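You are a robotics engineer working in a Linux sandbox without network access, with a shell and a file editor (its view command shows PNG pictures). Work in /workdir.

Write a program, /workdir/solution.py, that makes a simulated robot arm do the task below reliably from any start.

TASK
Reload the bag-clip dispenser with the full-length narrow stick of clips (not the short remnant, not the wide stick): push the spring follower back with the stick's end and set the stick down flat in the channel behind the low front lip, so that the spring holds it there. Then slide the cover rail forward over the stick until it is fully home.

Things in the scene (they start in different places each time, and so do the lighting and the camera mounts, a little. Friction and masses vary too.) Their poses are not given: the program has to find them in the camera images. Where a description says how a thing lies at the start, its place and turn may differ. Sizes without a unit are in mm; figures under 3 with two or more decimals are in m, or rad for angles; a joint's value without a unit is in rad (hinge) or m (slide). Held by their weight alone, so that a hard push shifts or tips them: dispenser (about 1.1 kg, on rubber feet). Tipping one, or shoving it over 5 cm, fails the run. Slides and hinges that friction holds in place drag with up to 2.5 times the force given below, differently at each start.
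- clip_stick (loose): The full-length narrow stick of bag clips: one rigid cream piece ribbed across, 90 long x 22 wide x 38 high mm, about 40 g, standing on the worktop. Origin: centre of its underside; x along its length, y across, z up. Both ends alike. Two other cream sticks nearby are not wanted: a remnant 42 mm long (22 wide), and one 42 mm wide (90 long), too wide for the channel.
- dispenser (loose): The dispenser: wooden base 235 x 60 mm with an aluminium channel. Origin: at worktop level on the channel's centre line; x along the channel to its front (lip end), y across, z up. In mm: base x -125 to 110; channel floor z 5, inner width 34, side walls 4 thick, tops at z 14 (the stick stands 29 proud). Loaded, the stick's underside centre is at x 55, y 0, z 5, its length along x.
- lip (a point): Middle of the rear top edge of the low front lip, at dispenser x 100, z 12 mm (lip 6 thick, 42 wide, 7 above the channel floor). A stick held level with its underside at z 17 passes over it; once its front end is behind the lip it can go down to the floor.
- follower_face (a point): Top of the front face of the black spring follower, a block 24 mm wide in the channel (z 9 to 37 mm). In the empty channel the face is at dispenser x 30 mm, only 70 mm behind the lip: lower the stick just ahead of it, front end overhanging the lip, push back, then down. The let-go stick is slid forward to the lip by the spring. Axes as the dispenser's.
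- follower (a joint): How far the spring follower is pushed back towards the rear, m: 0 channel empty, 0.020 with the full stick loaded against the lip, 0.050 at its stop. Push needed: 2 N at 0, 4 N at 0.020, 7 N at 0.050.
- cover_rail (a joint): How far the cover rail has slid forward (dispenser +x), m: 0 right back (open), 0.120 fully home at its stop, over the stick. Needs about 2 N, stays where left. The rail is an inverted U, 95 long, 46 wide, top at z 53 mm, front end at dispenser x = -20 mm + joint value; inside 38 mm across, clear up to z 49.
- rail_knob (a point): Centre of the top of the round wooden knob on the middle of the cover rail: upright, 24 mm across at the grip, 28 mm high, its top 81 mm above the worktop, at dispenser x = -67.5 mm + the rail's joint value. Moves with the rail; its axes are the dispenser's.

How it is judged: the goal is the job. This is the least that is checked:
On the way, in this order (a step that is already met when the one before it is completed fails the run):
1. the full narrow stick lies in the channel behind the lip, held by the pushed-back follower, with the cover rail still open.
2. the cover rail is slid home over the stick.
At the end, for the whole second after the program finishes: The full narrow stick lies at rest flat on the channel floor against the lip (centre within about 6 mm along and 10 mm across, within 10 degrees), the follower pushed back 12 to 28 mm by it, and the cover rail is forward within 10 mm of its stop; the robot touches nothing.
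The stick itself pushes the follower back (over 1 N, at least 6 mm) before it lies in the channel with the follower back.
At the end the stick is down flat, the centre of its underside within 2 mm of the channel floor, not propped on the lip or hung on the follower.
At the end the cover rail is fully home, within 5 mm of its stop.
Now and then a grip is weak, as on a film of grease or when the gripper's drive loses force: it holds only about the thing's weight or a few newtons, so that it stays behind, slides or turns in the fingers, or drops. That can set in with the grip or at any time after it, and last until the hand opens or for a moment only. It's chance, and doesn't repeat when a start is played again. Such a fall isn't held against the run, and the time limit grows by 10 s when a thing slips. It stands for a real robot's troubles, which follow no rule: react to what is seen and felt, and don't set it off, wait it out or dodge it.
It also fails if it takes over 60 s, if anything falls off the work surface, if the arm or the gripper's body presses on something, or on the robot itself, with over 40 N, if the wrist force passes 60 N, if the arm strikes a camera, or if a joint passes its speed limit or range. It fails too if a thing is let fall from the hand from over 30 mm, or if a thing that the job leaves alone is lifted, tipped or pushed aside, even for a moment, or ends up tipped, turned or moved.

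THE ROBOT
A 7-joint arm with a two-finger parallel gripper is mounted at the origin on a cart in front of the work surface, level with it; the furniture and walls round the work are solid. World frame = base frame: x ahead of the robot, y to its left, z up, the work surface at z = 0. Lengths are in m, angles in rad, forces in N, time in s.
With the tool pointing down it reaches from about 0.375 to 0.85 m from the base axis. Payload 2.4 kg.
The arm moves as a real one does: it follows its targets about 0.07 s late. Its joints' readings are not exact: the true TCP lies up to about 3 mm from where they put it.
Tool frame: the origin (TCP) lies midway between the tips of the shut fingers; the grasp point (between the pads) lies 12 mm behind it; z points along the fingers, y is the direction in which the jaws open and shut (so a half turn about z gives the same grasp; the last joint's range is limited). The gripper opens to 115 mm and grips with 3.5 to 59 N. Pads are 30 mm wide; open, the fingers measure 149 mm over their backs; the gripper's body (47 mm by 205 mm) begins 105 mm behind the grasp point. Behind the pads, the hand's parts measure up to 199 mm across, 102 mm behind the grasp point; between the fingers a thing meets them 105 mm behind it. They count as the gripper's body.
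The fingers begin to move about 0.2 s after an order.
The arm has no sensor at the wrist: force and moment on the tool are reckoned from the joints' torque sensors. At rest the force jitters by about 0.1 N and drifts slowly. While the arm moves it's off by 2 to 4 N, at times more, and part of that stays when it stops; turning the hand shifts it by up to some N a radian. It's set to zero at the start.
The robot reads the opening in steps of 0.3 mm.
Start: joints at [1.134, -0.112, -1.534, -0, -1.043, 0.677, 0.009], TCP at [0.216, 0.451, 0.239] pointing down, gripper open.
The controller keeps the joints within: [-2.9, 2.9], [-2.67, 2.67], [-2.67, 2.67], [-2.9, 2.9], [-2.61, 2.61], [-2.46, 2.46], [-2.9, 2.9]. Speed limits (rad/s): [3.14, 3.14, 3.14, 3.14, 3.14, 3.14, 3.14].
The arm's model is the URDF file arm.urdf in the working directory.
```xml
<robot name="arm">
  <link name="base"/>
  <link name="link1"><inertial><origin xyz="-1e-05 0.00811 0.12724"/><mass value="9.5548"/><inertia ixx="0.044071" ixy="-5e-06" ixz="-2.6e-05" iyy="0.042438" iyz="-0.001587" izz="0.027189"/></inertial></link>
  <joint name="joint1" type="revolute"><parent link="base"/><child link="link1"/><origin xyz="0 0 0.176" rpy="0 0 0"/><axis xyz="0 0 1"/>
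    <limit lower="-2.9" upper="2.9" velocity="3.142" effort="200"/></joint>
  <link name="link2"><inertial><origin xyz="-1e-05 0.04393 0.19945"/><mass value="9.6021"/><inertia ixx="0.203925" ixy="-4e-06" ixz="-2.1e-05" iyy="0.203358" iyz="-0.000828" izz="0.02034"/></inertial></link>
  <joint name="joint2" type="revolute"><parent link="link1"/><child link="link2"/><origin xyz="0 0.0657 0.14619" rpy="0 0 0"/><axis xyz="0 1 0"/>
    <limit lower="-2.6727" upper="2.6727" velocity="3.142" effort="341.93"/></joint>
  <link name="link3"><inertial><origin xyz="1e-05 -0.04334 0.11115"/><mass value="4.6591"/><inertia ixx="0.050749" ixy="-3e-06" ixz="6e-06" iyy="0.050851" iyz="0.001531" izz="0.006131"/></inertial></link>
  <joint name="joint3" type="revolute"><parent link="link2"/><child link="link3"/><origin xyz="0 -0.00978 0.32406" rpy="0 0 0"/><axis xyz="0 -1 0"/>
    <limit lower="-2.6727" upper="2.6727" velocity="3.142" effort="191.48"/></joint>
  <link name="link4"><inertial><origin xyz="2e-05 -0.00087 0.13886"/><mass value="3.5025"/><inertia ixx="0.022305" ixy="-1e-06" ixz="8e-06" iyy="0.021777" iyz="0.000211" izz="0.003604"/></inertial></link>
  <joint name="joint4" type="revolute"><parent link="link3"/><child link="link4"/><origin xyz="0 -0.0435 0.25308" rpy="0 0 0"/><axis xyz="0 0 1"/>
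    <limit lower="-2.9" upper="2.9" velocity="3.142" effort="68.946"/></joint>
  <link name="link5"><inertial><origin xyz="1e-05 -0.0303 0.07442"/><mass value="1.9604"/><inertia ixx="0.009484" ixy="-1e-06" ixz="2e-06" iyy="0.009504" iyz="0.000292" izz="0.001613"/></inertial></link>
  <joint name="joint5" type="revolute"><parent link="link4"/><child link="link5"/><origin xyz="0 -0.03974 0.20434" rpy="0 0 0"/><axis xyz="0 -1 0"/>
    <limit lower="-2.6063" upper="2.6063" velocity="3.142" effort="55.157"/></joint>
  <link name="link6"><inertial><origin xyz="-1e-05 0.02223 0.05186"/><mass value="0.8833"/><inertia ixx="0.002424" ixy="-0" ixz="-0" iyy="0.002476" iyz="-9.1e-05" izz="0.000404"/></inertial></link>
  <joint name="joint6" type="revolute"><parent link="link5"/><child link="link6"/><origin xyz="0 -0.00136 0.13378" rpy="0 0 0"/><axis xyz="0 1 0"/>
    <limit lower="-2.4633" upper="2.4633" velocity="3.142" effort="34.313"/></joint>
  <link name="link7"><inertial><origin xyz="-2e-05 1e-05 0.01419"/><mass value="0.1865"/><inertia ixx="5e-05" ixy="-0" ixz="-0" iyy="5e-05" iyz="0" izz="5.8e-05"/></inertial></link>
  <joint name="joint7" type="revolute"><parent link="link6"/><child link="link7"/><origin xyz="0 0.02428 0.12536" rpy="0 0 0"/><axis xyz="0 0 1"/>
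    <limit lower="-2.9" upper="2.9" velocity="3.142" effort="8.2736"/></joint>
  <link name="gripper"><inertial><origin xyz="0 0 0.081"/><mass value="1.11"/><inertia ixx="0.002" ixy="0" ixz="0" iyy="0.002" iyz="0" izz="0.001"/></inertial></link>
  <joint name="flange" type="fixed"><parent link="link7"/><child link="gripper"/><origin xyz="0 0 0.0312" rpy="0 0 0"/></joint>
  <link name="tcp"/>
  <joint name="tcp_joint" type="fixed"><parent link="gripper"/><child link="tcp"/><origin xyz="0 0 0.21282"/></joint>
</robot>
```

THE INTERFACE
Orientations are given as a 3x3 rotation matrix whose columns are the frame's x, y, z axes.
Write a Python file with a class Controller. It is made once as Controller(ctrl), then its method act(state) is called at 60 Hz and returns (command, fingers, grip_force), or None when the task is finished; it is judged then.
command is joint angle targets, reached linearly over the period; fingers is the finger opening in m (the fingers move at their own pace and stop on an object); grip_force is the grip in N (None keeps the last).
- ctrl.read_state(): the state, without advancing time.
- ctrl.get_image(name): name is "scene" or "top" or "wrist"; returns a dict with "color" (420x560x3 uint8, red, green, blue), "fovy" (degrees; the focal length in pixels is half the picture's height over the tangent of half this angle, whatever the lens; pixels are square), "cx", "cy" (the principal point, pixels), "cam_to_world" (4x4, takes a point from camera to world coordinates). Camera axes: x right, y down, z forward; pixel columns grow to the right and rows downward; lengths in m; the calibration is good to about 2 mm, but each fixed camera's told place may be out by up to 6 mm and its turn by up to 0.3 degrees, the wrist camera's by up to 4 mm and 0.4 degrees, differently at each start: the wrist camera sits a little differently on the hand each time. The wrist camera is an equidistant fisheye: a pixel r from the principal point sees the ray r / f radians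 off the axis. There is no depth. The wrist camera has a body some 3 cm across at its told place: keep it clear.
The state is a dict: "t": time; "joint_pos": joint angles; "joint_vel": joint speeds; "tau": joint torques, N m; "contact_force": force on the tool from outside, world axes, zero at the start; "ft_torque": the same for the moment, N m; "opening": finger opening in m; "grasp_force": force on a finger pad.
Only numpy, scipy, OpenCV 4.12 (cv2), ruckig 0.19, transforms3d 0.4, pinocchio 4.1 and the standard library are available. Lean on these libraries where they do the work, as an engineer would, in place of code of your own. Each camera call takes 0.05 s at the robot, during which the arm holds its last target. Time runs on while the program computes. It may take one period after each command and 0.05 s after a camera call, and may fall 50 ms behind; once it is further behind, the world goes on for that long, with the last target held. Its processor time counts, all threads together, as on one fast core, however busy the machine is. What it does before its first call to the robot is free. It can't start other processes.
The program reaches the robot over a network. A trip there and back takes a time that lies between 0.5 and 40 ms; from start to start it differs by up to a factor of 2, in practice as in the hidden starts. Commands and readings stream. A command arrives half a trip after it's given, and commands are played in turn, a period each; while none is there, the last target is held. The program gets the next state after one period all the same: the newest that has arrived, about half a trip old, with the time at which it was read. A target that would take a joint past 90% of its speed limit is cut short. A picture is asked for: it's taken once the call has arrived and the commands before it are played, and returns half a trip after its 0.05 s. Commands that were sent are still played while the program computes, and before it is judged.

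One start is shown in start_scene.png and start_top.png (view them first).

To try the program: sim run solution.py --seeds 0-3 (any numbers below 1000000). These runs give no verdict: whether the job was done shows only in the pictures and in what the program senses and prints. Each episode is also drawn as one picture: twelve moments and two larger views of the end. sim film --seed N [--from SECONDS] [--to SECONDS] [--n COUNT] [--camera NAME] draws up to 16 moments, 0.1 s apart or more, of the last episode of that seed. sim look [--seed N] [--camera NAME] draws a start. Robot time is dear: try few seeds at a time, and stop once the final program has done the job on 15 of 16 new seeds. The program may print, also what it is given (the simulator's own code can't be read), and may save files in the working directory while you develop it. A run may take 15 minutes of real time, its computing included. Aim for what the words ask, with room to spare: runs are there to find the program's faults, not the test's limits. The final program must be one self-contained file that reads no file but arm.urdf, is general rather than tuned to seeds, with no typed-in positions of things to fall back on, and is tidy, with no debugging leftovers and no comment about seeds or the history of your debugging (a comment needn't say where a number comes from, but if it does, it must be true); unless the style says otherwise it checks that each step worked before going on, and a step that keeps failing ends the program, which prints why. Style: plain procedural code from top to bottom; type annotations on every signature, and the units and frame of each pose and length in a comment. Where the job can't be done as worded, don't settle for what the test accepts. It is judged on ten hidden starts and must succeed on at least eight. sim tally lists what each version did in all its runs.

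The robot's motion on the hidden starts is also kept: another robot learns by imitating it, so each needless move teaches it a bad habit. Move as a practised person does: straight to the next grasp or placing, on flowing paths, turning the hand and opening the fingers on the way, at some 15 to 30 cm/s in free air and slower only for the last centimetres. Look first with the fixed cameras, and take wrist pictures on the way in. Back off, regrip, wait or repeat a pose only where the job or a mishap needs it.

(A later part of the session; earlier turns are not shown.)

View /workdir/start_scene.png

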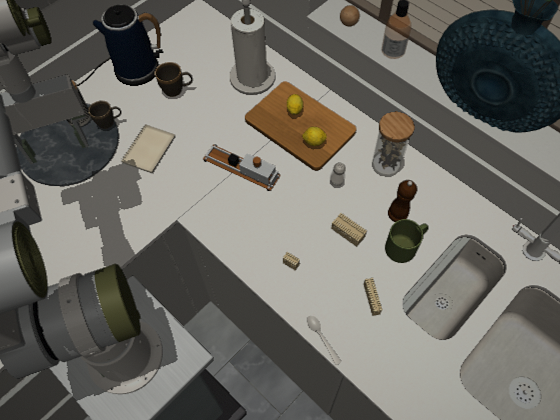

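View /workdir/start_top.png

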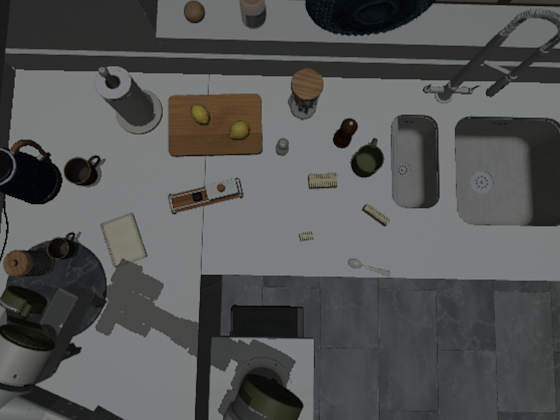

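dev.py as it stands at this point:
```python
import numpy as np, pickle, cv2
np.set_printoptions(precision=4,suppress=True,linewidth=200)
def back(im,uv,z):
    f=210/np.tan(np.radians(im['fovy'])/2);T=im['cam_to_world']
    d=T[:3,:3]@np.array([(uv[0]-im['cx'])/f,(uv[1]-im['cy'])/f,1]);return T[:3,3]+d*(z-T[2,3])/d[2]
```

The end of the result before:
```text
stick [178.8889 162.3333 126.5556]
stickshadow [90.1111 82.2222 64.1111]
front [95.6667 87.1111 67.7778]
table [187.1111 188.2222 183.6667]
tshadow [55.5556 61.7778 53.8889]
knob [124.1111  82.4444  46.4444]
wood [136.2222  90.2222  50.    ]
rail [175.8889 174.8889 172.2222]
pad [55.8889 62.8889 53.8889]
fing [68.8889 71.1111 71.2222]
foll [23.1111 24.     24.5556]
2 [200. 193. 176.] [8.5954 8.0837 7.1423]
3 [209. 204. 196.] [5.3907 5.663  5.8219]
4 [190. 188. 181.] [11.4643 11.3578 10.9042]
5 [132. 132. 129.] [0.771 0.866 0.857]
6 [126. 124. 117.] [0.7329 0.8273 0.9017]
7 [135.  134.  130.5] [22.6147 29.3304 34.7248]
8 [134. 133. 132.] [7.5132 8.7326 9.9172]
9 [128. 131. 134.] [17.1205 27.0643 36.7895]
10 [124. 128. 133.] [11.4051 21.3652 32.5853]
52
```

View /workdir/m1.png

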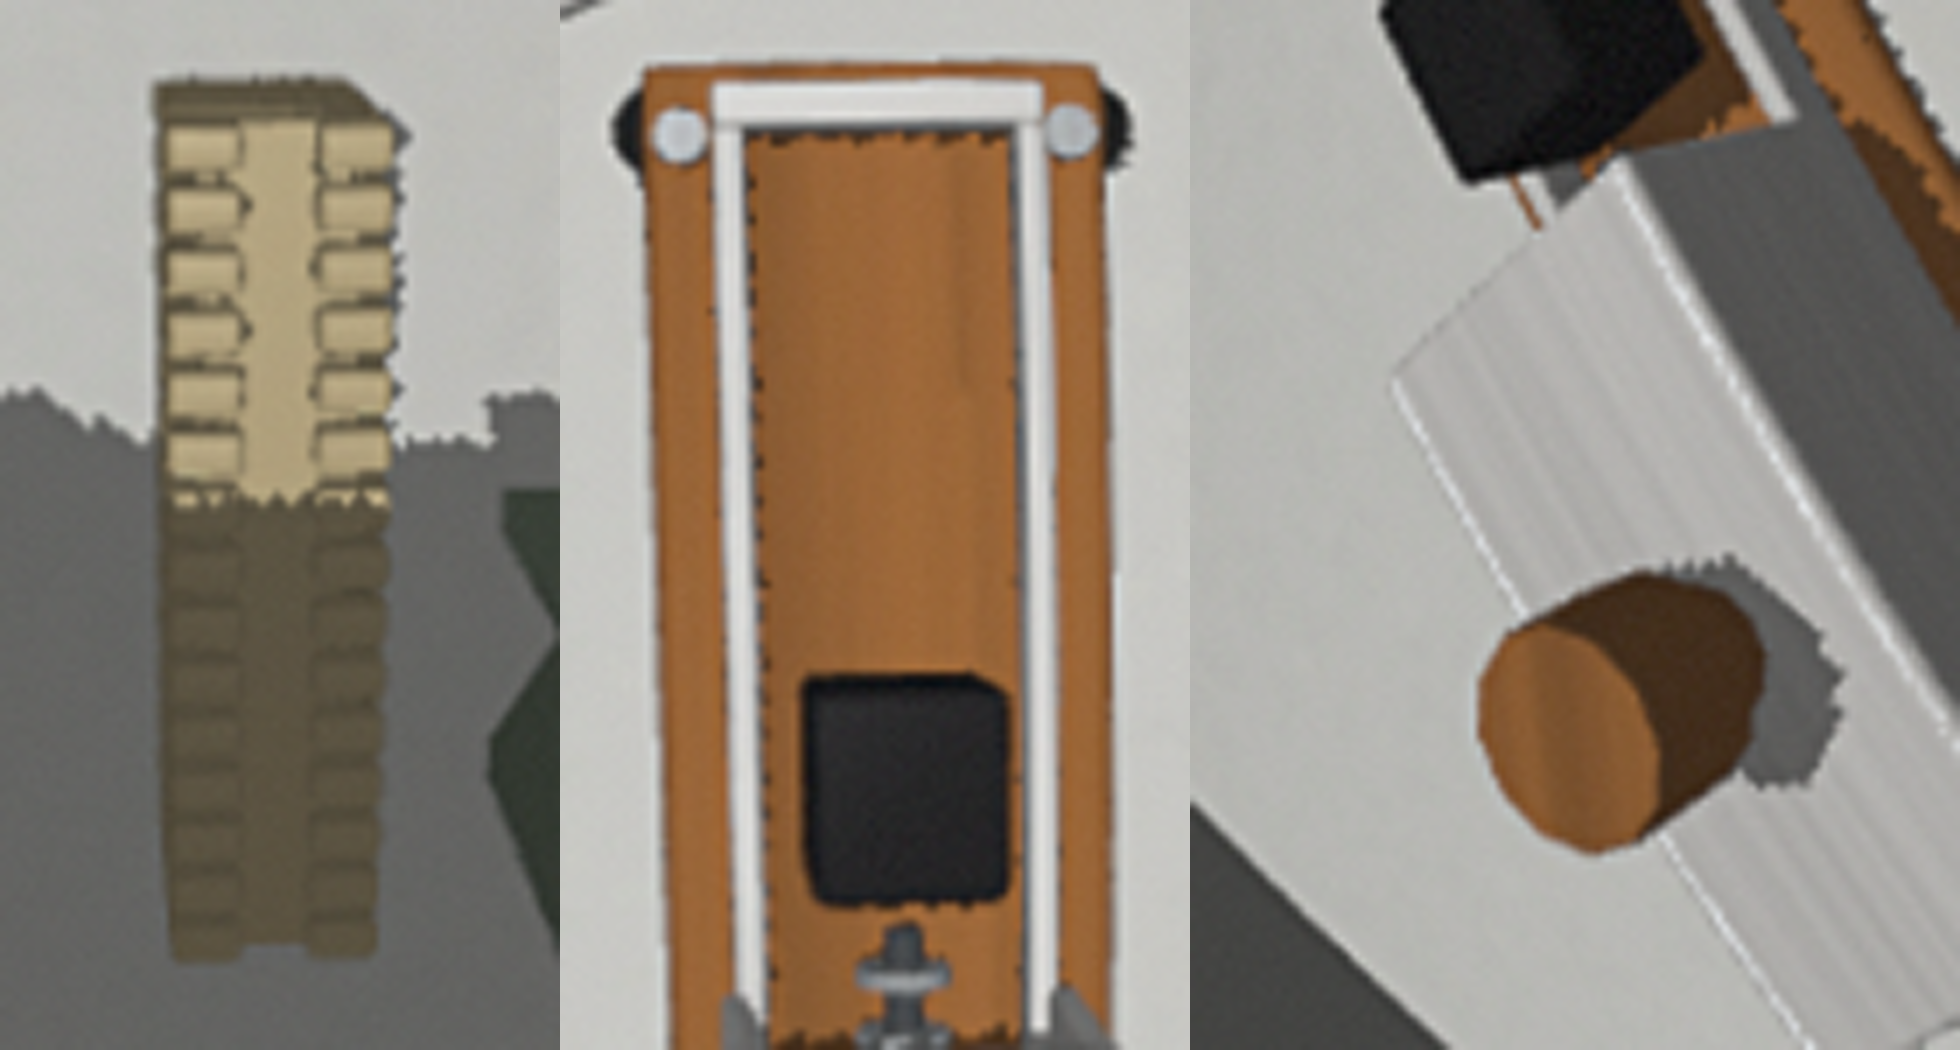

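```bash
cd /workdir; python - <<'E'
import cv2,numpy as np,glob,re
fs=sorted(glob.glob('pics/look_*.png'),key=lambda f:int(re.findall(r'\d+',f)[0]))[11:]
a=[cv2.convertScaleAbs(cv2.imread(f)[90:300,160:430],alpha=1.5) for f in fs]
print(len(a),fs[0])
cv2.imwrite('m1.png',np.vstack([np.hstack(a[i*7:i*7+7]) for i in range(5)]))
E
```

View /workdir/m1.png

```text
40 pics/look_12.png
```

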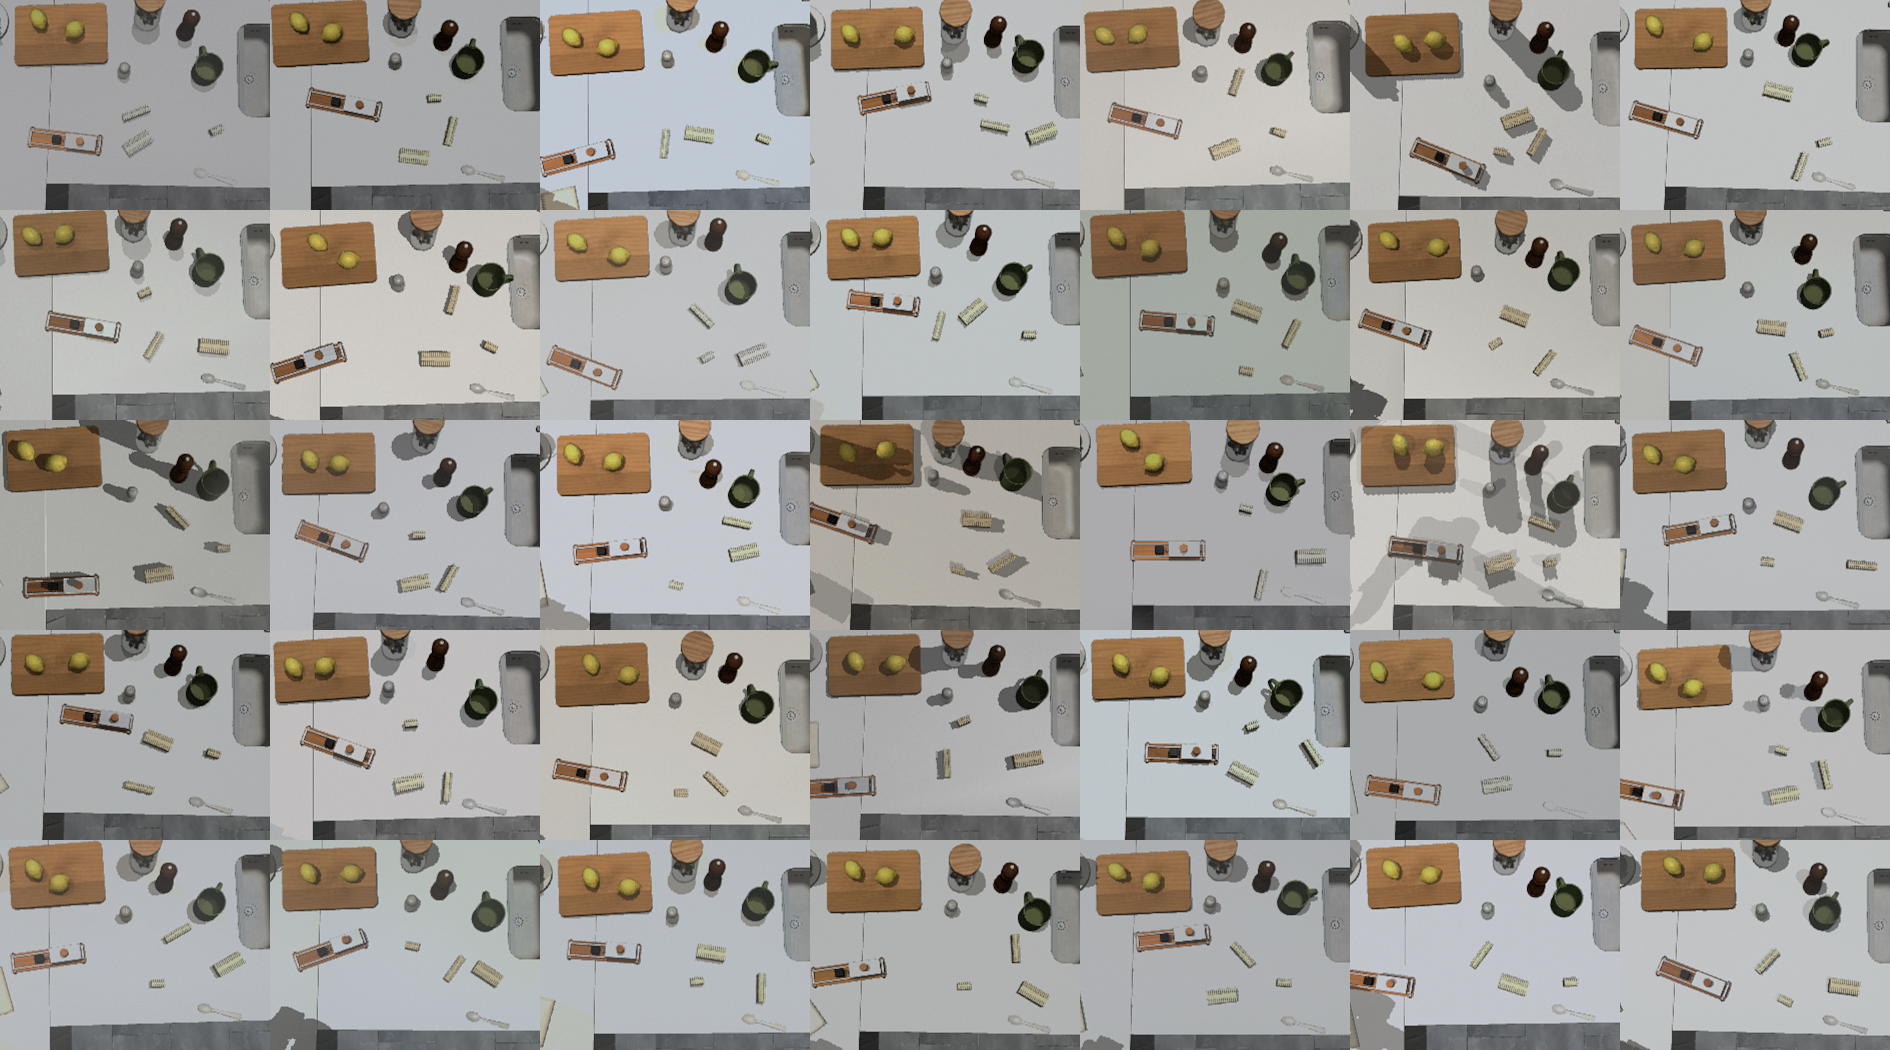

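```bash
cd /workdir; mkdir -p looks; python - <<'E'
import shutil,subprocess
for s in range(6): shutil.copy(f'pics/look_{s+5}.png',f'looks/top_{s}.png')
for s in range(6,46): shutil.copy(f'pics/look_{s+6}.png',f'looks/top_{s}.png')
for s in range(46):
    f=subprocess.run(f'sim look --seed {s} --camera scene',shell=True,capture_output=True,text=True).stdout.split()[-1]; shutil.move(f,f'looks/scene_{s}.png')
import cv2,numpy as np
rows=[]
for s in [6,15,17,20,23,25]:
    r=[]
    for c,sl in (('top',np.s_[110:300,160:430]),('scene',np.s_[140:330,170:440])):
        im=cv2.imread(f'looks/{c}_{s}.png')[sl]; l=np.log(im.astype(np.float32)+4); l-=np.median(l.reshape(-1,3),0)
        y=(l[...,2]-l[...,0]); r+=[im,cv2.applyColorMap(np.clip((y+.1)*255/.6,0,255).astype(np.uint8),cv2.COLORMAP_TURBO)]
    rows.append(np.hstack(r))
cv2.imwrite('m1.png',cv2.resize(np.vstack(rows),None,fx=1.5,fy=1.5))
E
```

View /workdir/m1.png

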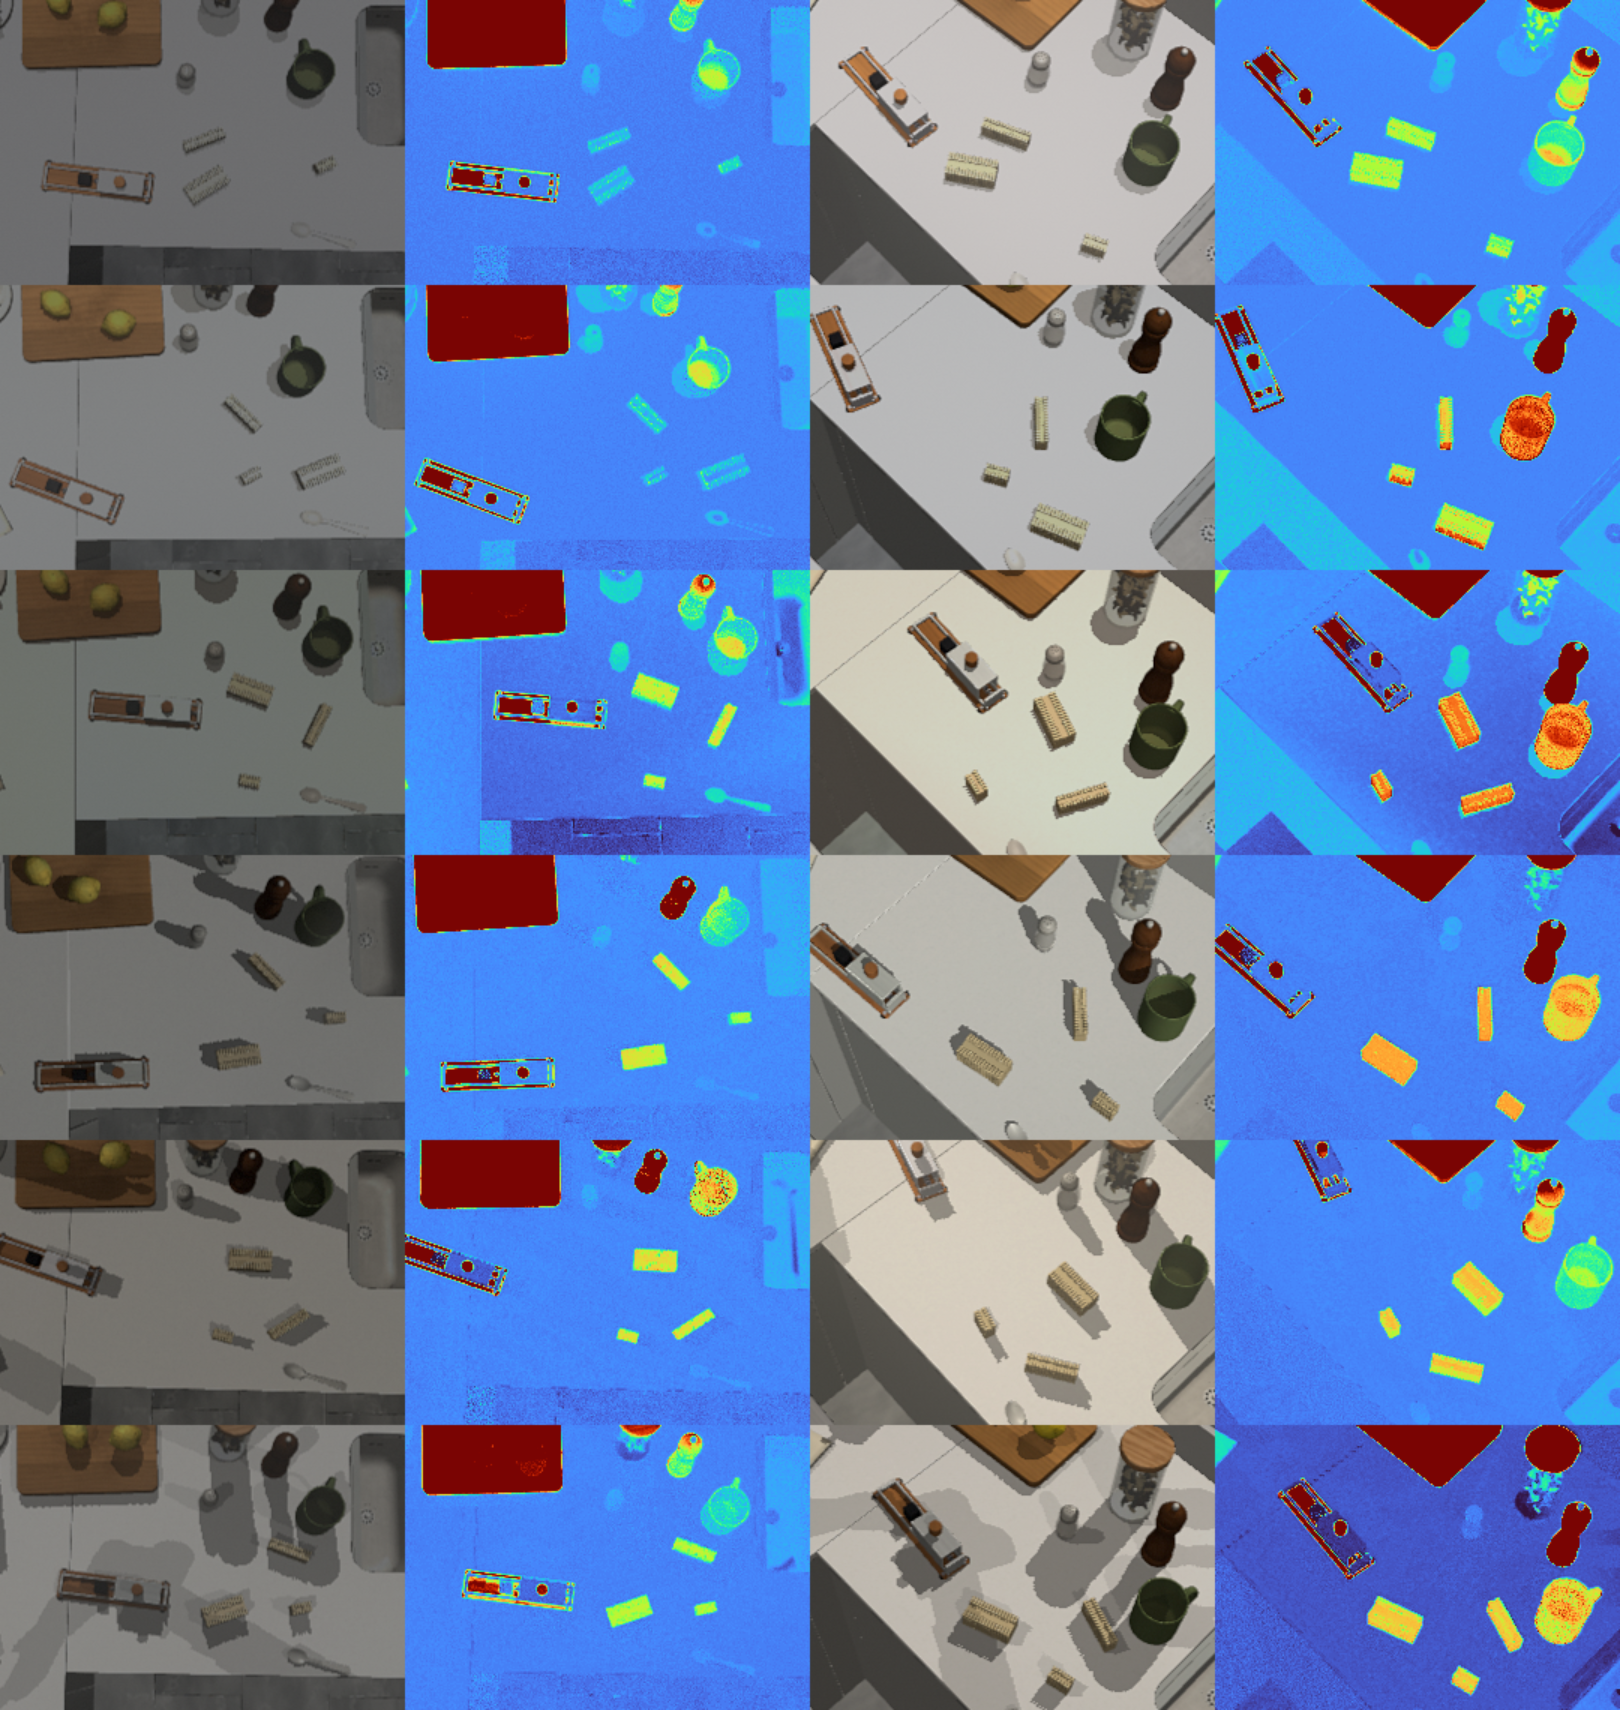

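```bash
cd /workdir; cat > p1.py <<'E'
"""Reload the bag-clip dispenser: load the full narrow stick, then slide the cover rail home.

Lengths are in m, angles in rad, forces in N, times in s.
A "pose" is a 4x4 matrix that takes points from a thing's frame to the world frame, unless its
comment names other frames. The stick's frame has its origin at the stick's centre, x along it,
z towards its top. The dispenser's frame is that of the task. The hand's frame has its origin at
the TCP, x towards the wrist camera's side, y along the jaws' travel and z up the fingers.
A "place" of the hand is (x, y, z, heading, pitch): the TCP in the world frame, the hand's turn
about world z, and then its turn about its own y.
"""
from collections.abc import Callable, Generator
from dataclasses import dataclass, field
from itertools import product
from typing import Any

import cv2
import numpy as np
import pinocchio as pin
import ruckig
from scipy.spatial.transform import Rotation

Array = np.ndarray
Command = tuple[Array, float, float]  # joint targets (rad), finger opening (m), grip (N)

# Sizes (m) along the things' own x, y, z.
STICK = np.array([0.090, 0.022, 0.038])
OTHER_STICKS = (np.array([0.090, 0.042, 0.038]), np.array([0.042, 0.022, 0.038]))

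# The dispenser (m, dispenser frame).
FLOOR_Z = 0.005
LIP_X = 0.100
FOLLOWER_X = 0.030
KNOB_OPEN_X = -0.0675
KNOB_RADIUS = 0.012
KNOB_TOP_Z = 0.081
RAIL_TOP_Z = 0.053
RAIL_TRAVEL = 0.120


# ---------------------------------------------------------------- geometry

def make_pose(position: Array, heading: float = 0.0, pitch: float = 0.0, roll: float = 0.0) -> Array:
    """Pose at a position (m), turned about z, then its own y, then its own x (rad)."""
    pose = np.eye(4)
    pose[:3, :3] = pin.rpy.rpyToMatrix(roll, pitch, heading)
    pose[:3, 3] = position
    return pose


def transform(pose: Array, points: Array) -> Array:
    """Points (..., 3; m) taken from the pose's own frame to its parent frame."""
    return np.asarray(points) @ pose[:3, :3].T + pose[:3, 3]


def heading_of(pose: Array) -> float:
    """Direction (rad) of the pose's x axis about its parent frame's z."""
    return float(np.arctan2(pose[1, 0], pose[0, 0]))


def pitch_of(pose: Array) -> float:
    """Angle (rad) by which the pose's x axis dips below its parent frame's level."""
    return float(-np.arcsin(np.clip(pose[2, 0], -1, 1)))


def box(low: Array, high: Array) -> Array:
    """The eight corners (m) of a box, in the frame of the two given."""
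    return np.array(list(product(*zip(low, high))))


# ---------------------------------------------------------------- pictures

@dataclass
class View:
    grey: Array  # brightness, 0 to 255
    tint: Array  # log(red / blue) and log(red / green), zero on the grey worktop
    pose: Array  # camera frame to world
    focal: float  # pixels
    centre: Array  # principal point, pixels
    fisheye: bool


def make_view(picture: dict[str, Any], fisheye: bool) -> View:
    """Reduce a picture to its tint, which shadows and the light's colour leave nearly alone."""
    colour = picture["color"]
    red, green, blue = cv2.split(cv2.LUT(colour, np.log(np.arange(256, dtype=np.float32) + 4)))
    tint = cv2.merge([red - blue, red - green])
    tint -= np.median(tint[::8, ::8], axis=(0, 1))
    focal = len(colour) / 2 / np.tan(np.radians(picture["fovy"]) / 2)
    return View(cv2.cvtColor(colour, cv2.COLOR_RGB2GRAY), tint, np.array(picture["cam_to_world"]),
                focal, np.array([picture["cx"], picture["cy"]]), fisheye)


def in_camera(view: View, points: Array) -> Array:
    """World points (..., 3; m) in the camera frame."""
    return (points - view.pose[:3, 3]) @ view.pose[:3, :3]


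def project(view: View, points: Array) -> Array:
    """Pixels (..., 2) of world points (..., 3; m)."""
    local = in_camera(view, points)
    across, depth = local[..., :2], local[..., 2:]
    if not view.fisheye:
        return view.centre + view.focal * across / depth
    radius = np.hypot(across[..., :1], across[..., 1:]) + 1e-12
    return view.centre + view.focal * np.arctan2(radius, depth) * across / radius


def unproject(view: View, pixels: Array, height: float) -> Array:
    """World points (n, 3; m) where the pixels' (n, 2) rays meet the level z = height (m)."""
    across = (pixels - view.centre) / view.focal
    if view.fisheye:
        angle = np.linalg.norm(across, axis=1, keepdims=True) + 1e-12
        across = across * np.tan(angle) / angle
    rays = np.c_[across, np.ones(len(across))] @ view.pose[:3, :3].T
    return view.pose[:3, 3] + rays * (height - view.pose[2, 3]) / rays[:, 2:]


def sample(image: Array, pixels: Array) -> Array:
    """The image's values at pixels (rows, columns, 2); zero outside it."""
    return cv2.remap(image, pixels.astype(np.float32), None, cv2.INTER_LINEAR)


def outline(view: View, pose: Array, corners: Array) -> tuple[Array, Array]:
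    """Points (n, 3; m, own frame) on a convex body's outline and its outward normals there (pixels)."""
    local = in_camera(view, transform(pose, corners))
    ring = corners[cv2.convexHull((local[:, :2] / local[:, 2:]).astype(np.float32), returnPoints=False)[:, 0]]
    sides = np.roll(ring, -1, axis=0) - ring
    counts = np.ceil(np.linalg.norm(np.roll(project(view, transform(pose, ring)), -1, axis=0)
                                    - project(view, transform(pose, ring)), axis=1) / 3 + 1e-6).astype(int)
    side = np.repeat(np.arange(len(ring)), counts)
    share = (np.arange(len(side)) - (np.cumsum(counts) - counts)[side] + 0.5) / counts[side]
    points = ring[side] + share[:, None] * sides[side]
    along = project(view, transform(pose, points + 1e-3 * sides[side])) - project(view, transform(pose, points))
    along /= np.linalg.norm(along, axis=1, keepdims=True) + 1e-12
    return points, np.c_[along[:, 1], -along[:, 0]]


# A model gives, for a view and its own pose: outline points (m, own frame), the normals (pixels)
# pointing away from its colour, and a function that rates tints from 0 to 1 (its colour).
Rating = Callable[[Array], Array]
Model = Callable[[View, Array], tuple[Array, Array, Rating]]


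def find_edges(view: View, pixels: Array, normals: Array, rating: Rating, reach: int) -> tuple[Array, Array]:
    """Offset (pixels) along each normal, within reach, at which the colour ends; and that edge's strength."""
    steps = np.arange(-reach - 2.5, reach + 2.6, 0.5)
    profile = rating(sample(view.tint, pixels[:, None] + steps[:, None] * normals[:, None]))
    kernel = np.array([[1, 2, 3, 3, 0, -3, -3, -2, -1]], np.float32) / 9
    drop = cv2.filter2D(profile.astype(np.float32), -1, kernel)[:, 4:-4]
    steps = steps[4:-4]
    best = 1 + np.argmax((drop * (1 - 0.3 * np.abs(steps) / reach))[:, 1:-1], axis=1)
    before, peak, after = (drop[np.arange(len(best)), best + k] for k in (-1, 0, 1))
    shift = np.clip(0.5 * (after - before) / np.maximum(2 * peak - before - after, 1e-6), -1, 1)
    return steps[best] + 0.5 * shift, peak


def fit_pose(views: list[View], model: Model, guess: Array, doubt: Array,
             reaches: tuple[int, ...]) -> tuple[Array, float]:
    """Pull a model's outline onto the edges in the views; gives its pose and the share of outline found.

    doubt: how far the guess may be out along (m) and about (rad) its own x, y, z.
    reaches: how far to look for edges (pixels) in each round.
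    """
    change, pose, found = np.zeros(6), guess, 0.0
    for reach in reaches:
        rows, offsets, strengths = [], [], []
        for view in views:
            points, normals, rating = model(view, pose)
            pixels = project(view, transform(pose, points))
            offset, strength = find_edges(view, pixels, normals, rating, reach)
            nudged = project(view, transform(pose, points[:, None] + 1e-5 * np.eye(3)))
            slope = np.einsum("nij,nj->ni", nudged - pixels[:, None], normals) / 1e-5
            rows.append(np.c_[slope, np.cross(points, slope)] * doubt)
            offsets.append(offset)
            strengths.append(strength)
        jacobian, offset, clear = np.vstack(rows), np.concatenate(offsets), np.concatenate(strengths) > 0.3
        step = np.zeros(6)
        for scale in np.geomspace(reach, max(0.6, reach / 6), 5):
            weight = clear / (1 + ((offset - jacobian @ step) / scale) ** 2) ** 2
            weighted = jacobian.T * weight
            step = np.linalg.solve(weighted @ jacobian + np.eye(6), weighted @ offset - change)
        change += step
        found = float(np.mean(clear & (np.abs(offset - jacobian @ step) < 1.2)))
        motion = np.eye(4)
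        motion[:3, :3], motion[:3, 3] = pin.exp3((change * doubt)[3:]), (change * doubt)[:3]
        pose = guess @ motion
    return pose, found


# ---------------------------------------------------------------- the sticks

def stick_model(size: Array) -> Model:
    """Model of a cream stick of the given size (m)."""
    corners = box(-size / 2, size / 2)
    core = np.linspace([-0.4 * size[0], 0, 0], [0.4 * size[0], 0, 0], 30)

    def model(view: View, pose: Array) -> tuple[Array, Array, Rating]:
        warmth = sample(view.tint, project(view, transform(pose, core))[None])[0, :, 0]
        cream = np.clip(np.sort(warmth)[len(core) // 3], 0.08, 0.35)

        def rating(tint: Array) -> Array:
            return np.clip(np.minimum(tint[..., 0] / cream, (0.32 - tint[..., 1]) / 0.16), 0, 1)

        return *outline(view, pose, corners), rating

    return model


def likeness(view: View, pose: Array, size: Array) -> float:
    """Correlation (-1 to 1) between a stick's silhouette at a pose and the cream colour round there."""
    points, _, rating = stick_model(size)(view, pose)
    pixels = project(view, transform(pose, points))
    margin = 0.012 * view.focal / np.linalg.norm(in_camera(view, pose[:3, 3]))
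    low = np.maximum(pixels.min(axis=0) - margin, 0).astype(int)
    high = np.maximum(pixels.max(axis=0) + margin + 1, 0).astype(int)
    cream = rating(view.tint[low[1]:high[1], low[0]:high[0]])
    if min(cream.shape) < 4:
        return 0.0
    inside = np.zeros(cream.shape, np.uint8)
    cv2.fillPoly(inside, [np.round((pixels - low) * 16).astype(np.int32)], 1, shift=4)
    near = cv2.distanceTransform(1 - inside, cv2.DIST_L2, 3) < margin
    a, b = cream[near] - cream[near].mean(), inside[near] - inside[near].mean()
    return float(a @ b / (np.linalg.norm(a) * np.linalg.norm(b) + 1e-9))


def within_reach(point: Array) -> bool:
    """Whether a world point (m) lies ahead of the robot and within the hand's reach."""
    return bool(point[0] > 0 and 0.3 < np.hypot(point[0], point[1]) < 0.9)


def cream_patches(view: View) -> list[tuple[Array, float, float]]:
    """Stick-sized cream patches: centre (m, world), heading (rad) and length (m) of each."""
    tint = cv2.blur(view.tint, (3, 3))
    patches = []
    for level in (0.2, 0.12, 0.06):
        mask = ((tint[..., 0] > level) & (tint[..., 1] < 0.22) & (tint[..., 1] > -0.06)).astype(np.uint8)
        mask = cv2.morphologyEx(mask, cv2.MORPH_OPEN, np.ones((3, 3), np.uint8))
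        for contour in cv2.findContours(mask, cv2.RETR_LIST, cv2.CHAIN_APPROX_SIMPLE)[0]:
            if cv2.contourArea(contour) < 30:
                continue
            border = unproject(view, contour[:, 0].astype(float), STICK[2] / 2)[:, :2]
            centre, (length, width), angle = cv2.minAreaRect(border.astype(np.float32))
            if width > length:
                length, width, angle = width, length, angle + 90
            new = all(np.linalg.norm(other[0] - centre) > 0.004 for other in patches)
            if new and within_reach(centre) and 0.03 < length < 0.13 and 0.012 < width < 0.08:
                patches.append((np.array(centre), np.radians(angle), length))
    return patches


ON_WORKTOP = np.array([0.02, 0.02, 1e-5, 1e-5, 1e-5, 0.2])  # doubt of a thing that only shifts and turns


def standing_sticks(view: View, patches: list[tuple[Array, float, float]], size: Array) -> list[tuple[float, Array]]:
    """Likeness and pose of a standing stick of this size (m), fitted to each patch about that long."""
    fits = []
    for centre, heading, length in patches:
        if -0.015 < length - size[0] < 0.035:
            guess = make_pose(np.r_[centre, size[2] / 2], heading)
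            pose, _ = fit_pose([view], stick_model(size), guess, ON_WORKTOP, (3, 2))
            fits.append((likeness(view, pose, size), pose))
    return fits


def agreed_pose(fits_by_view: list[list[tuple[float, Array]]]) -> tuple[float, Array]:
    """From two cameras' (score, pose) lists, the best pair that agrees: its mean score and its pose."""
    options = [(score / 2, pose) for fits in fits_by_view for score, pose in fits]
    for (score_a, pose_a), (score_b, pose_b) in product(*fits_by_view):
        if np.linalg.norm(pose_a[:3, 3] - pose_b[:3, 3]) < 0.03:
            pose = (pose_a if score_a > score_b else pose_b).copy()
            pose[:3, 3] = (pose_a[:3, 3] + pose_b[:3, 3]) / 2
            options.append(((score_a + score_b) / 2, pose))
    return max(options, key=lambda option: option[0], default=(0.0, np.eye(4)))


# ---------------------------------------------------------------- the dispenser

def wood_rating(view: View, points: Array) -> Rating:
    """Rating of wood colour, given world points (n, 3; m) of which a good share show wood."""
    warmth = sample(view.tint, project(view, points)[None])[0, :, 0]
    wood = np.clip(np.quantile(warmth, 0.7), 0.3, 0.9)
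    return lambda tint: np.clip(tint[..., 0] / wood, 0, 1)


def dispenser_model(view: View, pose: Array) -> tuple[Array, Array, Rating]:
    """Model of the wooden base's outline and of the grey walls and lip on it, ahead of the open rail."""
    base = outline(view, pose, box([-0.125, -0.030, 0.001], [0.110, 0.030, 0.0045]))
    left = outline(view, pose, box([-0.020, 0.017, FLOOR_Z], [LIP_X, 0.021, 0.014]))
    right = outline(view, pose, box([-0.020, -0.021, FLOOR_Z], [LIP_X, -0.017, 0.014]))
    lip = outline(view, pose, box([LIP_X, -0.021, FLOOR_Z], [LIP_X + 0.006, 0.021, 0.012]))
    points = np.vstack([base[0], left[0], right[0], lip[0]])
    normals = np.vstack([base[1], -left[1], -right[1], -lip[1]])
    x, y = points[:, 0], np.abs(points[:, 1])
    plain = (x > -0.015) & ((x < 0.093) | (y < 0.015))  # screws and feet break the front corners
    strips = np.array(list(product(np.linspace(0, 0.09, 10), (-0.0255, 0.0255), (FLOOR_Z,))))
    return points[plain], normals[plain], wood_rating(view, transform(pose, strips))


def knob_model(view: View, pose: Array) -> tuple[Array, Array, Rating]:
    """Model of the knob, in a frame with the dispenser's axes at worktop level under the knob."""
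    turns = np.linspace(0, 2 * np.pi, 16, endpoint=False)
    rim = KNOB_RADIUS * np.c_[np.cos(turns), np.sin(turns), np.zeros(16)]
    corners = np.vstack([rim + [0, 0, RAIL_TOP_Z], rim + [0, 0, KNOB_TOP_Z]])
    return *outline(view, pose, corners), wood_rating(view, transform(pose, 0.5 * rim + [0, 0, KNOB_TOP_Z]))


def dispenser_pattern() -> tuple[Array, Array]:
    """Points (n, 3; m, dispenser frame) on and round the open dispenser, and 1 for those on wood."""
    areas = [((0.036, 0.094), (-0.011, 0.011), FLOOR_Z, 1),  # channel floor
             ((-0.110, 0.090), (0.0265, 0.0265), FLOOR_Z, 1),  # base, left and right
             ((-0.110, 0.090), (-0.0265, -0.0265), FLOOR_Z, 1),
             ((-0.073, -0.062), (-0.005, 0.005), KNOB_TOP_Z, 1),  # knob
             ((-0.046, -0.026), (-0.017, 0.017), RAIL_TOP_Z, 0),  # rail, either side of the knob
             ((-0.109, -0.092), (-0.017, 0.017), RAIL_TOP_Z, 0),
             ((0.012, 0.024), (-0.006, 0.006), 0.037, 0),  # follower
             ((0.103, 0.103), (-0.018, 0.018), 0.012, 0),  # lip
             ((-0.110, 0.110), (0.036, 0.036), 0.0, 0),  # worktop, left, right and in front
             ((-0.110, 0.110), (-0.036, -0.036), 0.0, 0),
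             ((0.115, 0.121), (-0.024, 0.024), 0.0, 0)]
    spots = np.array([(x, y, z, wood) for (x0, x1), (y0, y1), z, wood in areas
                      for x in np.arange(x0, x1 + 1e-6, 0.006) for y in np.arange(y0, y1 + 1e-6, 0.0055)])
    return spots[:, :3], spots[:, 3]


def best_pattern_match(view: View, guesses: Array, rearmost: float) -> tuple[float, Array]:
    """Of dispenser guesses (n; x, y in m, world, and heading), the best one's correlation and pose.

    Only the part of the dispenser ahead of x = rearmost (m, dispenser frame) is compared.
    """
    points, wood = dispenser_pattern()
    points, wood = points[points[:, 0] > rearmost], wood[points[:, 0] > rearmost]
    turns = Rotation.from_rotvec(np.outer(guesses[:, 2], [0, 0, 1])).as_matrix()
    spots = points @ turns.transpose(0, 2, 1) + (guesses * [1, 1, 0])[:, None]
    seen = np.clip(sample(view.tint, project(view, spots))[..., 0], 0, 0.7)
    seen -= seen.mean(axis=1, keepdims=True)
    wood = wood - wood.mean()
    scores = seen @ wood / (np.linalg.norm(wood) * (np.linalg.norm(seen, axis=1) + 0.1))
    best = guesses[np.argmax(scores)]
    return float(scores.max()), make_pose(best * [1, 1, 0], best[2])


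def grid_round(pose: Array, shift: float, count: int, turns: Array) -> Array:
    """Guesses (n; x, y in m, world, and heading) within a shift (m) of a pose, at the given turns (rad)."""
    steps = np.linspace(-shift, shift, count)
    return np.array(list(product(steps, steps, turns))) + [pose[0, 3], pose[1, 3], heading_of(pose)]


def open_dispensers(view: View) -> list[tuple[float, Array]]:
    """Score and pose of the open dispenser, tried at every heading round each knob-like spot."""
    mask = (view.tint[..., 0] > 0.25).astype(np.uint8)
    mask = cv2.morphologyEx(mask, cv2.MORPH_OPEN, np.ones((4, 4), np.uint8))
    _, _, stats, centres = cv2.connectedComponentsWithStats(mask)
    knobs = unproject(view, centres[(stats[:, 4] > 25) & (stats[:, 4] < 200)], KNOB_TOP_Z - 0.012)
    headings = np.radians(np.arange(0, 360, 4))
    fits = []
    for knob in filter(within_reach, knobs):
        origins = knob[:2] - KNOB_OPEN_X * np.c_[np.cos(headings), np.sin(headings)]
        score, pose = best_pattern_match(view, np.c_[origins, headings], -np.inf)
        if score > 0.45:
            fits.append(best_pattern_match(view, grid_round(pose, 0.004, 5, np.radians([-2, -1, 0, 1, 2])), -np.inf))
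    return fits
E
cat >> dev.py <<'E'
def draw(view,color,model,pose,c=(0,0,255),k=3,img=None):
    import p1
    if img is None: img=cv2.resize(color[...,::-1],None,fx=k,fy=k,interpolation=cv2.INTER_CUBIC)
    pts,n,_=model(view,pose)
    for u in p1.project(view,p1.transform(pose,pts)): cv2.circle(img,tuple(np.round((u+.5)*k-.5).astype(int).tolist()),1,c,-1)
    return img
E
cat > t1.py <<'E'
from dev import *
from p1 import *
import time
cv2.setNumThreads(1)
s=pickle.load(open('data/start_1799213230547869960.pkl','rb'))
for seed in range(46):
    t=time.time();out=[]
    for c in('top','scene'):
        v=make_view({**s[c],'color':cv2.imread(f'looks/{c}_{seed}.png')[...,::-1].copy()},False)
        P=cream_patches(v)
        f=sorted(standing_sticks(v,P,STICK),key=lambda a:-a[0])
        oth=[a[0] for a in f if np.linalg.norm(a[1][:3,3]-f[0][1][:3,3])>.03]
        d=sorted(open_dispensers(v),key=lambda a:-a[0])
        o=[max([a[0] for a in standing_sticks(v,P,z)],default=0) for z in OTHER_STICKS]
        out.append(f"{len(P):2d} st {f[0][0]:.2f}/{max(oth,default=0):.2f} {f[0][1][:2,3].round(2)} oth {np.round(o,2)} D {np.round([a[0] for a in d],2)} {d[0][1][:2,3].round(2) if d else ''} {np.degrees(heading_of(d[0][1])) if d else 0:.0f}")
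    print(seed,' | '.join(out),f'{time.time()-t:.2f}')
E
python t1.py
```

```text
0 13 st 0.85/0.64 [ 0.58 -0.11] oth [0.86 0.86] D [0.9] [0.5  0.08] 68 | 16 st 0.88/0.66 [ 0.57 -0.11] oth [0.87 0.87] D [0.78] [0.5  0.09] 68 0.10
1  7 st 0.87/0.68 [ 0.48 -0.22] oth [0.86 0.83] D [0.84] [0.55 0.24] 110 | 11 st 0.86/0.64 [ 0.41 -0.26] oth [0.85 0.86] D [0.81] [0.49 0.19] 110 0.08
2 11 st 0.80/0.59 [ 0.6  -0.03] oth [0.83 0.76] D [0.88 0.51] [0.55 0.18] 74 |  7 st 0.84/0.65 [ 0.57 -0.04] oth [0.89 0.83] D [0.78] [0.52 0.17] 71 0.08
3 12 st 0.85/0.57 [ 0.47 -0.22] oth [0.88 0.78] D [0.83] [0.59 0.14] 94 |  9 st 0.84/0.63 [ 0.41 -0.25] oth [0.84 0.82] D [0.81] [0.56 0.11] 91 0.08
4 19 st 0.88/0.60 [ 0.55 -0.14] oth [0.87 0.83] D [0.87] [0.58 0.17] 73 | 21 st 0.86/0.68 [ 0.53 -0.17] oth [0.89 0.87] D [0.8] [0.58 0.15] 71 0.11
5 19 st 0.89/0.59 [ 0.65 -0.12] oth [0.91 0.86] D [0.87] [0.56 0.21] 81 | 22 st 0.84/0.65 [ 0.59 -0.17] oth [0.88 0.82] D [0.82 0.49] [0.5  0.17] 83 0.12
6 19 st 0.48/0.44 [ 0.48 -0.07] oth [0.84 0.84] D [0.87] [0.5  0.17] 82 | 18 st 0.86/0.61 [ 0.53 -0.1 ] oth [0.86 0.86] D [0.83] [0.44 0.14] 85 0.10
7 17 st 0.89/0.56 [ 0.53 -0.2 ] oth [0.92 0.86] D [0.87] [0.62 0.15] 78 | 23 st 0.87/0.64 [ 0.47 -0.24] oth [0.86 0.86] D [0.8  0.53] [0.55 0.1 ] 80 0.11
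8 26 st 0.91/0.60 [ 0.49 -0.02] oth [0.88 0.84] D [0.87] [0.45 0.26] 105 | 29 st 0.86/0.66 [ 0.45 -0.06] oth [0.85 0.87] D [0.82] [0.4  0.23] 103 0.14
9 15 st 0.88/0.61 [ 0.55 -0.21] oth [0.87 0.86] D [0.88] [0.63 0.12] 102 | 13 st 0.89/0.65 [ 0.52 -0.21] oth [0.9  0.88] D [0.79] [0.61 0.12] 102 0.10
10 17 st 0.84/0.61 [ 0.69 -0.12] oth [0.84 0.79] D [0.86] [0.57 0.18] 77 | 19 st 0.85/0.69 [ 0.64 -0.17] oth [0.88 0.86] D [0.8] [0.53 0.14] 74 0.14
11 12 st 0.85/0.64 [ 0.5  -0.21] oth [0.88 0.85] D [0.94 0.47] [0.45 0.07] 69 | 10 st 0.84/0.70 [ 0.49 -0.25] oth [0.84 0.85] D [0.81 0.48] [0.44 0.04] 67 0.09
12 12 st 0.85/0.58 [ 0.42 -0.19] oth [0.86 0.81] D [0.89] [0.57 0.24] 74 | 15 st 0.83/0.63 [ 0.4  -0.22] oth [0.85 0.83] D [0.73] [0.56 0.21] 73 0.10
13 16 st 0.90/0.63 [ 0.52 -0.11] oth [0.85 0.81] D [0.86] [0.58 0.12] 81 |  9 st 0.85/0.62 [ 0.47 -0.11] oth [0.89 0.84] D [0.8] [0.55 0.12] 78 0.09
14 12 st 0.85/0.68 [ 0.66 -0.2 ] oth [0.85 0.83] D [0.84] [0.46 0.26] 108 | 16 st 0.87/0.65 [ 0.62 -0.24] oth [0.87 0.85] D [0.77] [0.43 0.23] 107 0.10
15 17 st 0.87/0.50 [ 0.61 -0.14] oth [0.63 0.61] D [0.97] [0.45 0.24] 70 | 14 st 0.85/0.65 [ 0.57 -0.15] oth [0.89 0.85] D [0.83 0.48] [0.42 0.23] 70 0.10
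16 13 st 0.88/0.60 [ 0.58 -0.04] oth [0.89 0.83] D [0.85] [0.66 0.15] 83 | 25 st 0.85/0.62 [ 0.55 -0.05] oth [0.85 0.84] D [0.8] [0.64 0.13] 80 0.11
17 18 st 0.83/0.65 [ 0.56 -0.29] oth [0.86 0.85] D [0.82 0.47] [0.59 0.08] 85 | 14 st 0.86/0.65 [ 0.5  -0.32] oth [0.86 0.88] D [0.81] [0.54 0.05] 83 0.10
18  8 st 0.82/0.61 [ 0.46 -0.24] oth [0.83 0.82] D [0.84] [0.58 0.24] 73 | 18 st 0.81/0.69 [ 0.42 -0.27] oth [0.83 0.81] D [0.74] [0.54 0.21] 70 0.10
19 12 st 0.79/0.70 [ 0.45 -0.19] oth [0.79 0.77] D [0.9] [0.52 0.24] 71 |  8 st 0.82/0.67 [ 0.41 -0.22] oth [0.84 0.82] D [0.75] [0.51 0.2 ] 67 0.08
20 12 st 0.87/0.56 [ 0.64 -0.19] oth [0.89 0.79] D [0.96] [0.42 0.18] 93 | 10 st 0.88/0.65 [ 0.59 -0.22] oth [0.9  0.87] D [0.84] [0.37 0.15] 94 0.09
21 22 st 0.84/0.62 [ 0.45 -0.19] oth [0.85 0.8 ] D [0.88] [0.57 0.19] 70 |  9 st 0.81/0.66 [ 0.43 -0.24] oth [0.83 0.84] D [0.8  0.51 0.49] [0.56 0.13] 70 0.11
22 16 st 0.82/0.66 [ 0.62 -0.25] oth [0.84 0.93] D [0.84] [0.53 0.16] 96 | 27 st 0.86/0.75 [ 0.6  -0.27] oth [0.83 0.87] D [0.81] [0.5  0.14] 98 0.12
23 11 st 0.88/0.63 [ 0.5  -0.23] oth [0.84 0.85] D [0.84 0.47] [0.63 0.29] 70 | 15 st 0.86/0.72 [ 0.46 -0.28] oth [0.86 0.87] D [0.73 0.51] [0.61 0.24] 70 0.10
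24 10 st 0.82/0.60 [ 0.43 -0.19] oth [0.88 0.81] D [0.86] [0.53 0.11] 90 | 15 st 0.87/0.64 [ 0.37 -0.21] oth [0.9  0.87] D [0.84] [0.47 0.1 ] 93 0.09
25 17 st 0.81/0.60 [ 0.62 -0.23] oth [0.85 0.82] D [0.84 0.48] [0.54 0.14] 83 |  9 st 0.88/0.60 [ 0.56 -0.3 ] oth [0.86 0.86] D [0.81] [0.48 0.08] 84 0.10
26 21 st 0.82/0.63 [ 0.49 -0.39] oth [0.84 0.83] D [0.86 0.5 ] [0.6  0.13] 100 |  8 st 0.85/0.68 [ 0.47 -0.41] oth [0.85 0.85] D [0.82] [0.58 0.12] 102 0.12
27 11 st 0.86/0.60 [ 0.45 -0.07] oth [0.86 0.83] D [0.88] [0.67 0.07] 81 | 10 st 0.88/0.64 [ 0.4 -0.1] oth [0.87 0.84] D [0.82] [0.63 0.04] 82 0.08
28 12 st 0.85/0.59 [ 0.45 -0.18] oth [0.88 0.83] D [0.84] [0.58 0.17] 70 | 20 st 0.82/0.72 [ 0.42 -0.22] oth [0.82 0.81] D [0.72] [0.54 0.13] 71 0.09
29 12 st 0.80/0.60 [ 0.46 -0.18] oth [0.84 0.82] D [0.91] [0.49 0.22] 80 | 10 st 0.83/0.60 [ 0.44 -0.2 ] oth [0.84 0.82] D [0.79] [0.47 0.2 ] 80 0.08
30 12 st 0.85/0.59 [ 0.53 -0.06] oth [0.83 0.82] D [0.9] [0.45 0.29] 94 |  8 st 0.84/0.61 [ 0.48 -0.06] oth [0.83 0.82] D [0.79] [0.4 0.3] 94 0.08
31 21 st 0.84/0.55 [ 0.56 -0.36] oth [0.86 0.89] D [0.83] [0.56 0.07] 88 | 27 st 0.81/0.68 [ 0.51 -0.4 ] oth [0.79 0.84] D [0.74] [0.52 0.03] 87 0.12
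32 10 st 0.85/0.52 [ 0.57 -0.07] oth [0.88 0.83] D [0.97] [0.44 0.21] 82 | 11 st 0.84/0.63 [ 0.53 -0.09] oth [0.87 0.86] D [0.8] [0.4  0.19] 82 0.08
33 13 st 0.81/0.56 [ 0.49 -0.27] oth [0.86 0.79] D [0.88 0.5 ] [0.43 0.3 ] 78 | 14 st 0.65/0.39 [ 0.43 -0.15] oth [0.85 0.85] D [0.72] [0.42 0.29] 80 0.09
34 21 st 0.84/0.59 [ 0.65 -0.19] oth [0.91 0.87] D [0.86] [0.57 0.23] 98 | 23 st 0.84/0.75 [ 0.57 -0.23] oth [0.86 0.85] D [0.8] [0.53 0.18] 94 0.12
35 20 st 0.80/0.72 [ 0.54 -0.21] oth [0.81 0.77] D [0.88] [0.6  0.19] 110 | 14 st 0.88/0.66 [ 0.53 -0.22] oth [0.87 0.86] D [0.78] [0.59 0.19] 111 0.10
36 27 st 0.87/0.64 [ 0.48 -0.32] oth [0.88 0.85] D [0.86] [0.59 0.18] 86 | 19 st 0.86/0.67 [ 0.47 -0.32] oth [0.88 0.88] D [0.79] [0.6  0.18] 85 0.12
37 19 st 0.82/0.62 [ 0.6  -0.27] oth [0.83 0.81] D [0.86] [0.53 0.26] 98 | 23 st 0.79/0.61 [ 0.57 -0.31] oth [0.83 0.82] D [0.79] [0.52 0.21] 96 0.11
38 18 st 0.85/0.59 [ 0.58 -0.14] oth [0.87 0.84] D [0.88] [0.64 0.09] 96 | 23 st 0.87/0.62 [ 0.57 -0.16] oth [0.87 0.83] D [0.83 0.48] [0.63 0.07] 95 0.12
39 14 st 0.87/0.60 [ 0.58 -0.04] oth [0.88 0.84] D [0.93] [0.5  0.29] 82 | 18 st 0.84/0.63 [ 0.55 -0.06] oth [0.84 0.84] D [0.78 0.53 0.52] [0.48 0.28] 80 0.11
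40 13 st 0.88/0.63 [ 0.56 -0.09] oth [0.85 0.84] D [0.91 0.51] [0.51 0.15] 69 |  9 st 0.87/0.64 [ 0.54 -0.11] oth [0.87 0.82] D [0.78] [0.5  0.13] 68 0.08
41 12 st 0.80/0.56 [ 0.45 -0.36] oth [0.86 0.84] D [0.83] [0.52 0.19] 105 | 14 st 0.85/0.62 [ 0.44 -0.37] oth [0.83 0.83] D [0.77] [0.52 0.18] 104 0.09
42 23 st 0.87/0.59 [ 0.52 -0.04] oth [0.88 0.86] D [0.85 0.49] [0.63 0.27] 98 | 10 st 0.86/0.58 [ 0.53 -0.05] oth [0.9  0.87] D [0.77] [0.64 0.27] 97 0.10
43 17 st 0.92/0.63 [ 0.47 -0.15] oth [0.89 0.86] D [0.85] [0.58 0.05] 106 | 27 st 0.89/0.67 [ 0.41 -0.19] oth [0.87 0.85] D [0.82] [0.53 0.02] 102 0.12
44 12 st 0.85/0.61 [ 0.55 -0.39] oth [0.86 0.81] D [0.83] [0.55 0.15] 112 | 11 st 0.84/0.60 [ 0.49 -0.41] oth [0.88 0.85] D [0.8  0.49] [0.52 0.13] 109 0.09
45 11 st 0.86/0.65 [ 0.46 -0.17] oth [0.85 0.86] D [0.88] [0.58 0.24] 105 | 12 st 0.83/0.67 [ 0.44 -0.2 ] oth [0.85 0.84] D [0.78] [0.59 0.2 ] 102 0.08
```

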